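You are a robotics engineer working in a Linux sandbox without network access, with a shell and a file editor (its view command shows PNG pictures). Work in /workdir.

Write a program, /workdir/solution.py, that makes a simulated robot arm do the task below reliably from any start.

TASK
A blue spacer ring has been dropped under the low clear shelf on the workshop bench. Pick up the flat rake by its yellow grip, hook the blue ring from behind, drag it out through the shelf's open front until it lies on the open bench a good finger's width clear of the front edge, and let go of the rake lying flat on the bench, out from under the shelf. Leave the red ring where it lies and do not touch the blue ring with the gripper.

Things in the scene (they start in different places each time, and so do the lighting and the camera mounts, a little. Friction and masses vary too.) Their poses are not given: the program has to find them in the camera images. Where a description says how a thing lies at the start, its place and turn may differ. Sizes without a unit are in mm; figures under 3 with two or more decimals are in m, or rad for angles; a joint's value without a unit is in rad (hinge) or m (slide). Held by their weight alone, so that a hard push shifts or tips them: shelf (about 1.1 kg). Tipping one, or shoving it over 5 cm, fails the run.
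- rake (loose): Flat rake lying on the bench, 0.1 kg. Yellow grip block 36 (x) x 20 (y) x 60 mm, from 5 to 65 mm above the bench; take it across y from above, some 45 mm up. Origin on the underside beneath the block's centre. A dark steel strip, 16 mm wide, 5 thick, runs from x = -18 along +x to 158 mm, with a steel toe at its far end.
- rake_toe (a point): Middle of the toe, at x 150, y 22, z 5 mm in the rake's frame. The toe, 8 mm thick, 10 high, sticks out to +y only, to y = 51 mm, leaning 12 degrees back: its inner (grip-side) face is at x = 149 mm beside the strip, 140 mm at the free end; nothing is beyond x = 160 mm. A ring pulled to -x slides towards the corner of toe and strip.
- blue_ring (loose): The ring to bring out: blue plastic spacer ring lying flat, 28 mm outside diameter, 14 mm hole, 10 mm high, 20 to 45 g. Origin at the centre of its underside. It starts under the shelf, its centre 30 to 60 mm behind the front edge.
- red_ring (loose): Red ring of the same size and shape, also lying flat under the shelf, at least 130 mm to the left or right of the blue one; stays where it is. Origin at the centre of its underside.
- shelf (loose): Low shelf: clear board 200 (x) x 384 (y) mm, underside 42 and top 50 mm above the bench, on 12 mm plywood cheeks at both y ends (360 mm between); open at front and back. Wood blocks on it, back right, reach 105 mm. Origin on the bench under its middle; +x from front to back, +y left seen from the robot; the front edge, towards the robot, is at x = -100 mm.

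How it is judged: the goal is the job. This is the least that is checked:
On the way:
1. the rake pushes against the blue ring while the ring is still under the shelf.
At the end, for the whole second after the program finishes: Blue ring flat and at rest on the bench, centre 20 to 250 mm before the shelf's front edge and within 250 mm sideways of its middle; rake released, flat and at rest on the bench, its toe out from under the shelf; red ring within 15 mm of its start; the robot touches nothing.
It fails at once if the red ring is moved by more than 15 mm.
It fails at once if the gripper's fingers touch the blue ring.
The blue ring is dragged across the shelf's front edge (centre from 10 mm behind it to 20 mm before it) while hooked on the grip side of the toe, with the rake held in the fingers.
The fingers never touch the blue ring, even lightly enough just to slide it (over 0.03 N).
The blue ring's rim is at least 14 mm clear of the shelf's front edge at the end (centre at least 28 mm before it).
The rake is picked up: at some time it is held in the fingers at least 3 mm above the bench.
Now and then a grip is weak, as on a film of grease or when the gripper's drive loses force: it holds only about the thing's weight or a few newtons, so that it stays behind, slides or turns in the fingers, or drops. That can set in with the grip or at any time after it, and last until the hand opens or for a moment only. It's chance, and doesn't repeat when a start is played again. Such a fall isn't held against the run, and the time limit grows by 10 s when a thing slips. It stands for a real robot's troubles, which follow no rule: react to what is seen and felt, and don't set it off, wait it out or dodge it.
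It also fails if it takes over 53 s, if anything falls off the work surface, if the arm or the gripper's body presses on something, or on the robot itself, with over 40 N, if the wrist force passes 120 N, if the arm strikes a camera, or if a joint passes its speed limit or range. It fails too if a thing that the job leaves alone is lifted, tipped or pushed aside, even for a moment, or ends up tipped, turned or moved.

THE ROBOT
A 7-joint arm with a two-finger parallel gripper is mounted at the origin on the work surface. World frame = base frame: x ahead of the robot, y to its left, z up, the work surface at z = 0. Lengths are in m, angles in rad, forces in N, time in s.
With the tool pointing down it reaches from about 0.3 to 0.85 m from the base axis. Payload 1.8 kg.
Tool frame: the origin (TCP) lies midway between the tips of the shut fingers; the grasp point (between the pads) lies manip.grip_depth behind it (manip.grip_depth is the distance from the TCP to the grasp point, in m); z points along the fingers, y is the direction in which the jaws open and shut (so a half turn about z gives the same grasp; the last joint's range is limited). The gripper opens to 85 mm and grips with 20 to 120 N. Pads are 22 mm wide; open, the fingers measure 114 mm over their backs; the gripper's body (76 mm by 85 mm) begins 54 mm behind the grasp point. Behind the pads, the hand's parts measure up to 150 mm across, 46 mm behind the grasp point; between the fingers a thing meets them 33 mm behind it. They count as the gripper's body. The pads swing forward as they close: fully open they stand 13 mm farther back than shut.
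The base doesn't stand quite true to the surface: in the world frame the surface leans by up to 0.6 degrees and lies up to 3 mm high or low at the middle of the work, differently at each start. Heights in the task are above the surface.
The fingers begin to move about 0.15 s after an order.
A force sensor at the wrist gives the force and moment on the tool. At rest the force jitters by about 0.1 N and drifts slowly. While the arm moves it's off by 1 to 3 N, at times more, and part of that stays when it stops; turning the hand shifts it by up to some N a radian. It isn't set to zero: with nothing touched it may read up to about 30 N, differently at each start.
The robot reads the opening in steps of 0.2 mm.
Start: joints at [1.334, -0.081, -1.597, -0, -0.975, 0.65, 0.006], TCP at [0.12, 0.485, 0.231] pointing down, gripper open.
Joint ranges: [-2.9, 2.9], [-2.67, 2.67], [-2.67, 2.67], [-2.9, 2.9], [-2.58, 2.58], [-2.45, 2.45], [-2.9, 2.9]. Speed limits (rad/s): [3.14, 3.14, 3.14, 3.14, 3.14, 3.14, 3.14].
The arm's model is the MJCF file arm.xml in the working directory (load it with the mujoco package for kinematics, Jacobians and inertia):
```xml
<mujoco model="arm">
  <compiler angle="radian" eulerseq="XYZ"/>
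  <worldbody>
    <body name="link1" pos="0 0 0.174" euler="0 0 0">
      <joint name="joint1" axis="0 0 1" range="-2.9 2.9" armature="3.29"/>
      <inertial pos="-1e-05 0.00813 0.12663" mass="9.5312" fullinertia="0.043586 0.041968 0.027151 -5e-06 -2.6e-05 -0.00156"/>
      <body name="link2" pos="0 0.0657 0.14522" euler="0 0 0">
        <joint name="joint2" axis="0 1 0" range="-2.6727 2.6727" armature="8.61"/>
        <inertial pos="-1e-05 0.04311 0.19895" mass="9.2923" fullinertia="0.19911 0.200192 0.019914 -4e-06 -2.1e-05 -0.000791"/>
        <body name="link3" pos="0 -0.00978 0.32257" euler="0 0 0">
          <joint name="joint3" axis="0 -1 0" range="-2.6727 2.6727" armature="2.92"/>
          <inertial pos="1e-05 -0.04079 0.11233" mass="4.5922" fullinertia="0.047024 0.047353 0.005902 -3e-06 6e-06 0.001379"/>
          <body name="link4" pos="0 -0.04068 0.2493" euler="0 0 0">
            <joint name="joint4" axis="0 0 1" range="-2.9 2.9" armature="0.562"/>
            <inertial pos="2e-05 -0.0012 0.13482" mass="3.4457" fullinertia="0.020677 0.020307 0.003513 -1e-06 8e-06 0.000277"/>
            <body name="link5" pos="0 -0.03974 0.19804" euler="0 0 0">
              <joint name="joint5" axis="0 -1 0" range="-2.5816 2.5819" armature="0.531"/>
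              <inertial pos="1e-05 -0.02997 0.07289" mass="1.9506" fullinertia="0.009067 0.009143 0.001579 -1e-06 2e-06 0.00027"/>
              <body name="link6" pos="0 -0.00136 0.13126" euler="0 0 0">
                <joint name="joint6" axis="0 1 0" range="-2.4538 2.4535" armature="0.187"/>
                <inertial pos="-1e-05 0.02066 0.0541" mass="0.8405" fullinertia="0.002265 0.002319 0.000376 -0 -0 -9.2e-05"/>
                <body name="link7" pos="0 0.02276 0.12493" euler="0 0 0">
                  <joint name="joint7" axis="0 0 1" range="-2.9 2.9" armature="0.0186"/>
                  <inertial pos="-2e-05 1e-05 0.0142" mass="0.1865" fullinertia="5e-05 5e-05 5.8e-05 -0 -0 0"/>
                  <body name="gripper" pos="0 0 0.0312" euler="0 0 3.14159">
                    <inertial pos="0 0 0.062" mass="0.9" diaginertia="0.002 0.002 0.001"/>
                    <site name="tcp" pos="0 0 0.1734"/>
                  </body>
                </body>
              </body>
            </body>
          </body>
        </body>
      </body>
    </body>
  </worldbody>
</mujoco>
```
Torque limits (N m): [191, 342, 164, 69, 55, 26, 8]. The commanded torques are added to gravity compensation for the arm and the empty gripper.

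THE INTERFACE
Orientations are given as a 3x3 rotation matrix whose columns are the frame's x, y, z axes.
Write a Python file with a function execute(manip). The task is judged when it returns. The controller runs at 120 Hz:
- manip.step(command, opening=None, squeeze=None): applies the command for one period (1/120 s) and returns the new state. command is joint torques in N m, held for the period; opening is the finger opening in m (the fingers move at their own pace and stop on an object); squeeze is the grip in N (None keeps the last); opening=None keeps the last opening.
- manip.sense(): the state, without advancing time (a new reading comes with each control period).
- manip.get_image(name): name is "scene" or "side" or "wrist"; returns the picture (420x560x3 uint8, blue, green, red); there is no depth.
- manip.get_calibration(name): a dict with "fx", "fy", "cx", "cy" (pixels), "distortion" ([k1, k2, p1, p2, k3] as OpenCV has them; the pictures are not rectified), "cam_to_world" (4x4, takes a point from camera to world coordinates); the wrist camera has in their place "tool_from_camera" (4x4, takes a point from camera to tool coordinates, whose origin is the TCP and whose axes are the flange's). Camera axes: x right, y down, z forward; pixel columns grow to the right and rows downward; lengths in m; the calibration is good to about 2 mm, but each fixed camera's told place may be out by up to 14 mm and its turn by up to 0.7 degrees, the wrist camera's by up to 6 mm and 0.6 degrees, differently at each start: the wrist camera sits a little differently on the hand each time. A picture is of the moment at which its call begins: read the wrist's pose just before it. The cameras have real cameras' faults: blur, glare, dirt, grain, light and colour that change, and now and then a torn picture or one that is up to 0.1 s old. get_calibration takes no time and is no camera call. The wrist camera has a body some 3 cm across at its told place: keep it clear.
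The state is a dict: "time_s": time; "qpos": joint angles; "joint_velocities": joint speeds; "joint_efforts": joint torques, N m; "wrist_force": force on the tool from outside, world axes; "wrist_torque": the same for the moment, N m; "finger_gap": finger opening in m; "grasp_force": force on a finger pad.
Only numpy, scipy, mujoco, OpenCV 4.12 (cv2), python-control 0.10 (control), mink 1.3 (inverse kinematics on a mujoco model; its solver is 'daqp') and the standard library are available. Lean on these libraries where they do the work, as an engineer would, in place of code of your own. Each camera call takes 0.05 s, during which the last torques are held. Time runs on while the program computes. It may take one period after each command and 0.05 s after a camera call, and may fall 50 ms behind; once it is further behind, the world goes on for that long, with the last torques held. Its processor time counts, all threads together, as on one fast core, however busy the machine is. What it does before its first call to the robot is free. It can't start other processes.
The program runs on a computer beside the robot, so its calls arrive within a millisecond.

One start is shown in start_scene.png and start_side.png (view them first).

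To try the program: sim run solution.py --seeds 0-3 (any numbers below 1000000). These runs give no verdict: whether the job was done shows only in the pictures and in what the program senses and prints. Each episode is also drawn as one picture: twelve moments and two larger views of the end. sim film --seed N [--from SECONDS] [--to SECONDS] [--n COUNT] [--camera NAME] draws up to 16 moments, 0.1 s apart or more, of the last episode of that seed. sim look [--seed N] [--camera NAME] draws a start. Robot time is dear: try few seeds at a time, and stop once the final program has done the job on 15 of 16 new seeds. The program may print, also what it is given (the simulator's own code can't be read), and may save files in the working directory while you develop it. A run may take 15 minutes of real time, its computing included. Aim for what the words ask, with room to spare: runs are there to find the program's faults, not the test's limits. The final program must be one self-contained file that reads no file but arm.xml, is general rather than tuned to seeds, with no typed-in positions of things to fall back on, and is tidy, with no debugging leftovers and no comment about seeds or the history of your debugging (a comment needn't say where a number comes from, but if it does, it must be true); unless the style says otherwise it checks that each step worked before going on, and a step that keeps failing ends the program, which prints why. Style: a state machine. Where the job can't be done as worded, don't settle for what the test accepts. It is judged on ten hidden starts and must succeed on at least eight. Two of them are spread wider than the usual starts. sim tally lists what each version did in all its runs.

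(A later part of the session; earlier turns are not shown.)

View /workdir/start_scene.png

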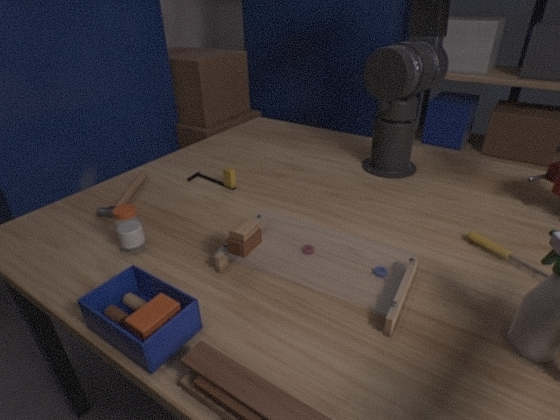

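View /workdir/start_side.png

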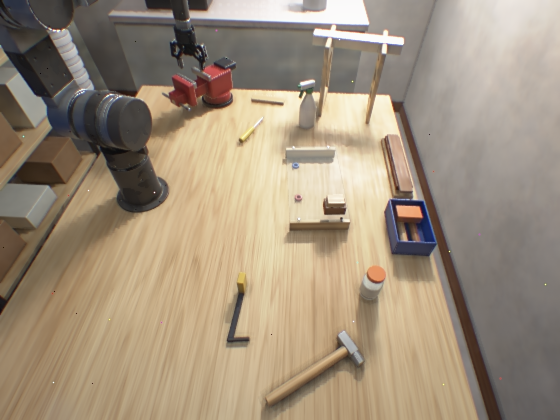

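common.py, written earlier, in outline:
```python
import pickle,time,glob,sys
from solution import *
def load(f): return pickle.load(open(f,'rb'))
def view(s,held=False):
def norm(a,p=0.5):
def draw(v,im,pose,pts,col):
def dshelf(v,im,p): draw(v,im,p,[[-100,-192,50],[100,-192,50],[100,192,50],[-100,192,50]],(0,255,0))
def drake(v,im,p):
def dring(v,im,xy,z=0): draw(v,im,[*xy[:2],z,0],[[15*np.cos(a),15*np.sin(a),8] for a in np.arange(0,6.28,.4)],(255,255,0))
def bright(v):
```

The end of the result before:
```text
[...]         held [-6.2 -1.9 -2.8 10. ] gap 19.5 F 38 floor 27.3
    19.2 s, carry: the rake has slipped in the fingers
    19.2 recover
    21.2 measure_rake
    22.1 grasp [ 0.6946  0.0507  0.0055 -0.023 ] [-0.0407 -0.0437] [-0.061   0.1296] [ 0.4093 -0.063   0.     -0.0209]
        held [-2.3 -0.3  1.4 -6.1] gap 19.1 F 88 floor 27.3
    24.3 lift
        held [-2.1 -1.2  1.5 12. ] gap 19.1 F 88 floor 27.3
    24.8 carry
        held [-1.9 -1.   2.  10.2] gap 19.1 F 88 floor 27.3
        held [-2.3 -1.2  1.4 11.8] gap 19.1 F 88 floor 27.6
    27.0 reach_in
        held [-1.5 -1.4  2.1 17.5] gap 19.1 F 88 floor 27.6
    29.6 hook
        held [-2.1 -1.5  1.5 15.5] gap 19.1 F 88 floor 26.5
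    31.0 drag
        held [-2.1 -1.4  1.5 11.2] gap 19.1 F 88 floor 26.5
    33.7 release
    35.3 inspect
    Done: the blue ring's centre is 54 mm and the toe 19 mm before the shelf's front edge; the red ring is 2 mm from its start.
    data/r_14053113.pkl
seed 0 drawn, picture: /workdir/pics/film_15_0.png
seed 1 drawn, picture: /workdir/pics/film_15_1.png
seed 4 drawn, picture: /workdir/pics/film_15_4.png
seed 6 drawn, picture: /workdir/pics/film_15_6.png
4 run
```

```bash
cd /workdir; python - <<'EOF'
from common import *
I=[]
for f,n in (('data/r_14063487.pkl',12),('data/r_14053113.pkl',8)):
  S=[s for s in load(f)['shots'] if s[2] in('grasp','lift','carry','reach_in')][:n]
  for s in S:
        v=view(s,True); p=find_held_rake(v); im=bright(v); drake(v,im,p); im=im[:,170:450].copy(); cv2.putText(im,v.label,(5,18),0,.6,(255,255,255),2); I.append(im)
mont(I,'m1.png',7)
L=load('data/r_14063487.pkl')['log']
for r in L[(L[:,0]>12.6)&(L[:,0]<15.5)][::8]: print('%.2f z%.1f'%(r[0],r[3]*1e3),r[20:23].round(1),r[23:26].round(2),r[26]*1e3,r[27])
EOF
```

View /workdir/m1.png

View /workdir/pics/film_15_4.png

```text
12.61 z35.1 [-11.6  -0.2  -3.7] [-0.04  0.39  0.04] 60.098000000000006 0.0
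12.68 z30.2 [-11.4  -0.1  -3.2] [-0.05  0.4   0.04] 60.098000000000006 0.0
12.74 z27.8 [-13.2  -0.3  -4.4] [-0.03  0.44  0.04] 60.098000000000006 0.0
12.81 z27.3 [-12.1  -0.8  -3.9] [-0.03  0.44  0.03] 60.098000000000006 0.0
12.88 z27.3 [-11.5  -1.1  -2.4] [-0.08  0.38  0.04] 60.098000000000006 0.0
12.94 z27.3 [-12.6  -1.2  -3.6] [-0.04  0.42  0.04] 60.098000000000006 0.0
13.01 z27.3 [-12.4  -0.7  -3.9] [-0.04  0.43  0.04] 55.322 0.0
13.07 z27.3 [-12.   -0.7  -3.4] [-0.05  0.41  0.04] 45.571 0.0
13.14 z27.3 [-12.   -0.8  -3.3] [-0.05  0.41  0.04] 35.621 0.0
13.21 z27.3 [-12.   -0.4  -3.8] [-0.04  0.42  0.04] 25.472 0.0
13.28 z27.3 [-12.6  -0.2  -3.6] [-0.03  0.43  0.04] 19.104000000000003 87.47380256652832
13.34 z27.3 [-12.9  -0.4  -3.4] [-0.06  0.39  0.04] 19.104000000000003 87.4860405921936
13.41 z27.3 [-12.   -0.7  -4. ] [-0.06  0.41  0.03] 19.104000000000003 87.77624845504761
13.53 z27.3 [-12.1  -0.9  -3.6] [-0.06  0.4   0.04] 19.701 35.32855689525604
13.59 z28.7 [-12.3  -0.6  -5.8] [-0.05  0.39  0.05] 19.701 25.669958889484406
13.66 z33.8 [-13.9   0.1  -5.7] [-0.01  0.45  0.04] 19.701 24.975869357585907
13.72 z40.3 [-12.1  -1.4  -2.8] [-0.07  0.36  0.04] 19.701 24.909895062446594
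13.79 z44.6 [-11.7  -2.   -1.9] [-0.1   0.33  0.04] 19.701 24.901273548603058
13.86 z45.3 [-12.1  -0.9  -5.7] [-0.01  0.45  0.04] 19.701 24.901752769947052
13.93 z45.3 [-13.2  -0.4  -5.9] [-0.01  0.46  0.04] 19.701 24.909242391586304
13.99 z45.3 [-11.8  -0.8  -2.9] [-0.08  0.35  0.04] 19.701 24.907744824886322
14.16 z45.3 [-12.4  -0.3  -5.3] [-0.03  0.44  0.04] 19.701 24.908892810344696
14.22 z45.0 [-12.4  -0.8  -3.7] [-0.04  0.41  0.04] 19.701 24.907923638820648
14.29 z44.0 [-12.4  -0.9  -4.6] [-0.05  0.39  0.04] 19.701 24.90768313407898
14.36 z42.9 [-12.6  -0.8  -4.7] [-0.04  0.41  0.04] 19.701 24.907835125923157
14.43 z41.8 [-12.1  -1.   -4.2] [-0.04  0.4   0.04] 19.701 24.908120334148407
14.49 z40.8 [-12.2  -1.4  -3.5] [-0.05  0.38  0.04] 19.701 24.9078306555748
14.56 z39.7 [-12.1  -1.2  -4. ] [-0.04  0.41  0.04] 19.701 24.908415377140045
14.62 z38.6 [-12.4  -0.6  -4.3] [-0.04  0.41  0.04] 19.701 24.90808367729187
14.69 z37.6 [-12.4  -0.7  -4.3] [-0.05  0.39  0.04] 19.701 24.908240139484406
14.76 z36.5 [-12.1  -1.2  -4.1] [-0.05  0.4   0.04] 19.701 24.907937049865723
14.82 z35.4 [-12.2  -1.3  -4.6] [-0.04  0.41  0.04] 19.701 24.908300042152405
14.89 z34.4 [-12.   -0.8  -4.9] [-0.05  0.4   0.04] 19.701 24.907676875591278
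14.96 z33.3 [-12.3  -0.8  -4.2] [-0.05  0.39  0.04] 19.701 24.90815967321396
15.03 z32.2 [-12.1  -1.1  -4.6] [-0.05  0.41  0.04] 19.701 24.90845024585724
15.09 z31.2 [-12.6  -1.   -4.9] [-0.05  0.41  0.04] 19.701 24.908612072467804
15.16 z30.1 [-12.   -1.1  -4.7] [-0.06  0.39  0.04] 19.701 24.908447563648224
15.22 z29.0 [-12.   -1.2  -4.3] [-0.05  0.39  0.04] 19.701 24.90699201822281
15.29 z28.0 [-12.3  -0.7  -4.4] [-0.04  0.41  0.04] 19.701 24.908387660980225
15.36 z26.9 [-12.   -1.1  -4.5] [-0.04  0.4   0.04] 19.701 24.907802045345306
15.43 z25.8 [-13.1   0.   -0.5] [0.08 0.57 0.03] 19.701 25.0038081407547
15.49 z25.2 [-11.5  -0.8  -1.3] [-0.14  0.33  0.03] 19.701 24.905400574207306
```

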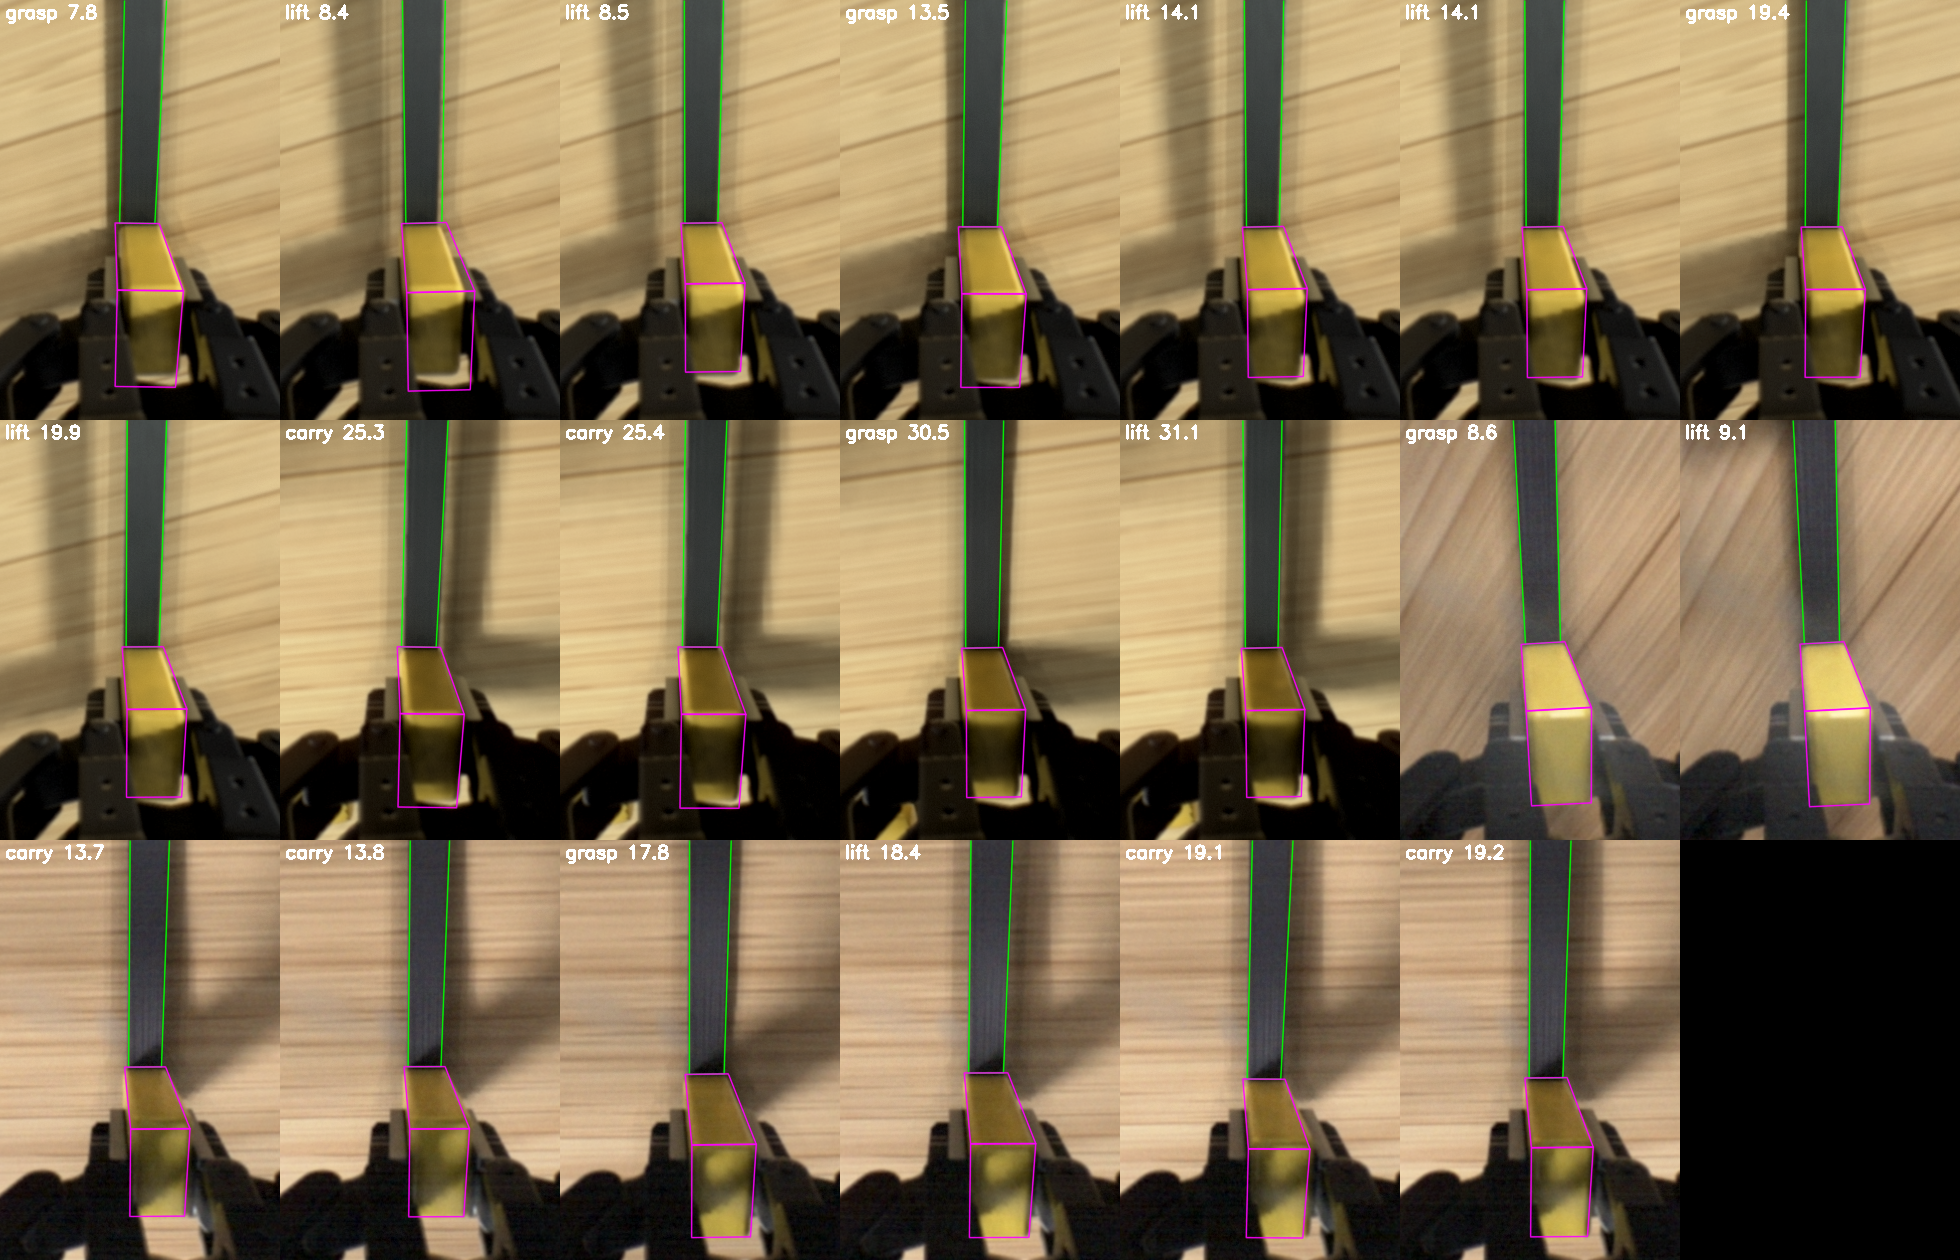

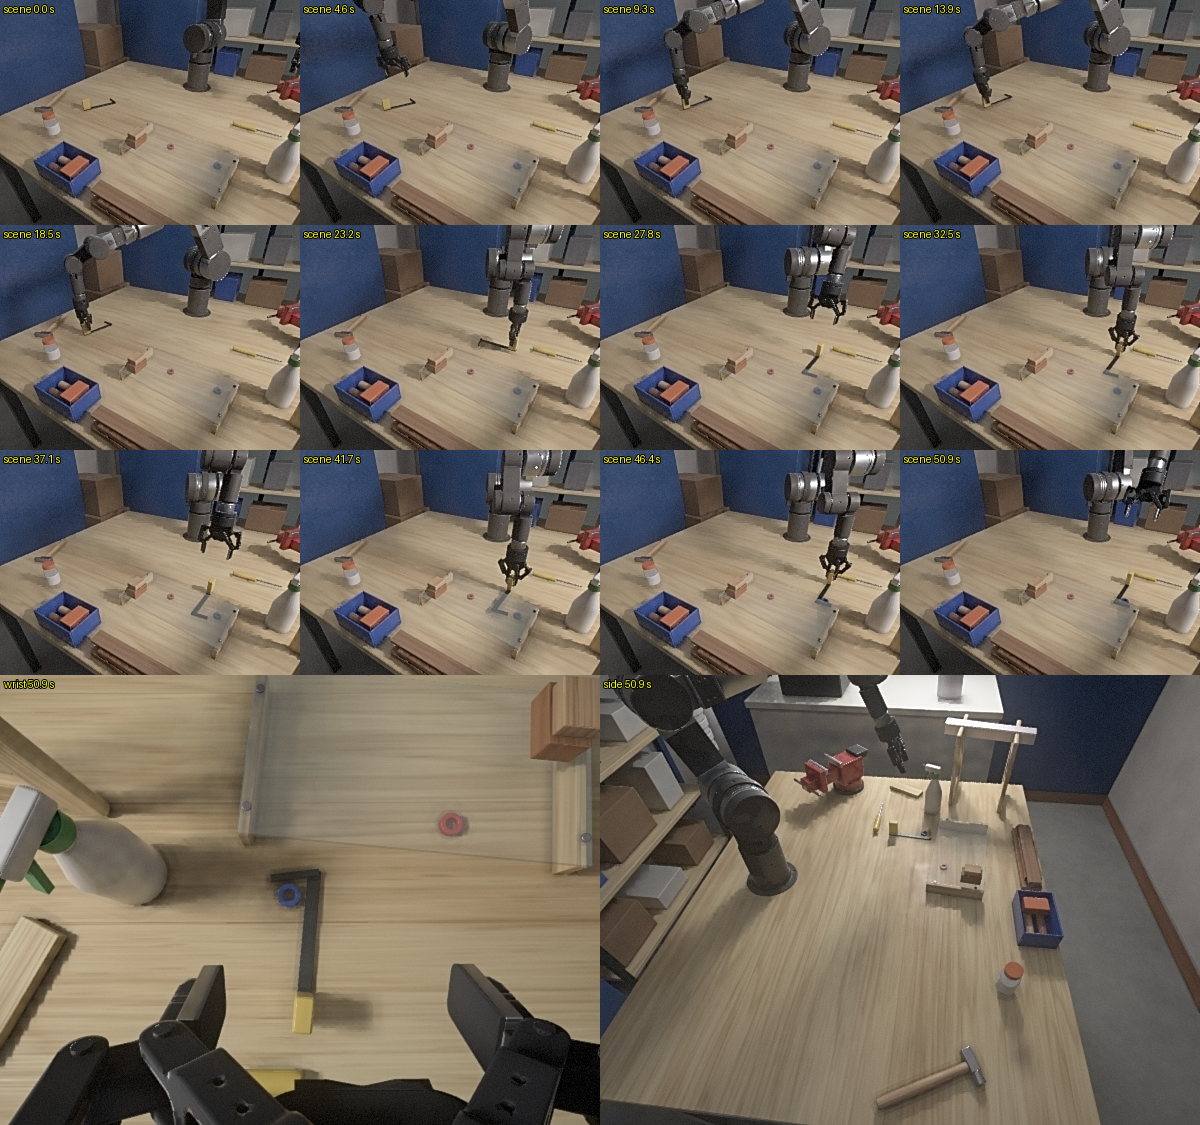

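```bash
cd /workdir; mkdir -p looks; for s in $(seq 100 139); do f=$(sim look --seed $s --camera side | awk '{print $2}'); mv $f looks/side_$s.png; done; python - <<'EOF'
from common import *
cal=load('data/s0.pkl')['cal']['side']
I=[]
for s in range(100,140):
    im=cv2.imread(f'looks/side_{s}.png'); v=View(im,cal,cal['cam_to_world'])
    H=v.P@np.array([[0,-.004,1.0],[-.004,0,.65],[0,0,0.005],[0,0,1]])
    p=cv2.warpPerspective(im,H,(350,225),flags=cv2.INTER_LINEAR|cv2.WARP_INVERSE_MAP)
    r=find_rake(v,np.array([.575,0]),.7); b=v.rings('blue',np.array([.575,0]),.45,3)
    print(s,r,[(round(c,2),xy.round(3)) for c,xy in b])
    cv2.putText(p,str(s),(3,15),0,.5,(255,255,255),1); I.append(p)
mont(I,'m1.png',5)
EOF
```

View /workdir/m1.png

```text
100 [ 0.5158 -0.2915  0.     -1.9634] [(0.27, array([0.571, 0.11 ]))]
101 None [(0.32, array([0.625, 0.   ]))]
102 None [(0.21, array([0.643, 0.08 ]))]
103 [ 0.4336 -0.401   0.     -0.7846] [(0.09, array([0.645, 0.228]))]
104 None []
105 [ 0.4932 -0.4257  0.      0.5397] [(0.08, array([0.599, 0.16 ]))]
106 [ 0.4595 -0.4118  0.      2.5272] [(0.21, array([0.639, 0.182]))]
107 [ 0.5332 -0.4773  0.      3.1079] [(0.33, array([0.649, 0.146]))]
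108 [ 0.5013 -0.317   0.     -2.3905] [(0.32, array([ 0.589, -0.052]))]
109 [ 0.3921 -0.2881  0.     -0.9103] [(0.24, array([0.617, 0.02 ]))]
110 [ 0.4321 -0.3327  0.     -1.3684] [(0.28, array([0.591, 0.132]))]
111 [ 0.4846 -0.2797  0.     -2.2327] [(0.33, array([ 0.615, -0.052]))]
112 [ 0.5976 -0.289   0.     -3.1028] [(0.19, array([0.649, 0.192]))]
113 [ 0.3508 -0.3681  0.      0.4189] [(0.2, array([0.587, 0.076]))]
114 [ 0.602  -0.3978  0.     -2.9678] [(0.31, array([ 0.675, -0.154]))]
115 [ 0.4364 -0.5131  0.      0.8346] [(0.15, array([ 0.597, -0.124]))]
116 None [(0.33, array([0.633, 0.112]))]
117 [ 0.464  -0.2988  0.     -3.126 ] [(0.18, array([0.621, 0.226]))]
118 [ 0.3876 -0.3271  0.      0.3366] [(0.32, array([ 0.669, -0.1  ]))]
119 [ 0.6404 -0.3665  0.     -3.0345] [(0.24, array([0.679, 0.086]))]
120 [ 0.374  -0.3867  0.     -1.1815] [(0.21, array([0.603, 0.124]))]
121 [ 0.5338 -0.3063  0.     -3.1117] [(0.34, array([ 0.609, -0.062]))]
122 [ 0.458  -0.3005  0.     -1.2523] [(0.28, array([ 0.633, -0.008]))]
123 [ 0.558  -0.1996  0.     -1.453 ] [(0.13, array([0.671, 0.154]))]
124 [ 0.5661 -0.4046  0.      2.0134] [(0.21, array([0.643, 0.14 ]))]
125 [ 0.5291 -0.3832  0.      0.5866] [(0.27, array([0.643, 0.302])), (0.08, array([0.593, 0.042]))]
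126 [ 0.5346 -0.3813  0.      0.6127] [(0.2, array([0.577, 0.22 ]))]
127 [ 0.5322 -0.3311  0.      2.0139] [(0.32, array([0.545, 0.142]))]
128 [ 0.5714 -0.4135  0.     -3.0828] [(0.34, array([ 0.645, -0.12 ]))]
129 [ 0.5584 -0.3905  0.     -3.0195] [(0.22, array([0.601, 0.248]))]
130 [ 0.5644 -0.3504  0.      2.1376] [(0.22, array([0.667, 0.114]))]
131 [ 0.5029 -0.3899  0.      1.109 ] [(0.19, array([0.583, 0.19 ]))]
132 [ 0.4099 -0.3392  0.     -0.908 ] [(0.13, array([0.673, 0.298]))]
133 [ 0.3423 -0.3781  0.      0.5172] [(0.24, array([0.673, 0.112]))]
134 [ 0.419  -0.4932  0.      1.5009] [(0.17, array([0.609, 0.154]))]
135 None [(0.2, array([0.555, 0.164])), (0.08, array([ 0.987, -0.118]))]
136 [ 0.4265 -0.3528  0.      0.1242] [(0.19, array([ 0.611, -0.014]))]
137 [ 0.5739 -0.4149  0.      2.4115] [(0.21, array([0.661, 0.234]))]
138 [ 0.4545 -0.4401  0.      1.8396] [(0.28, array([0.587, 0.1  ]))]
139 [ 0.521  -0.3924  0.      2.7373] [(0.32, array([ 0.573, -0.07 ]))]
```

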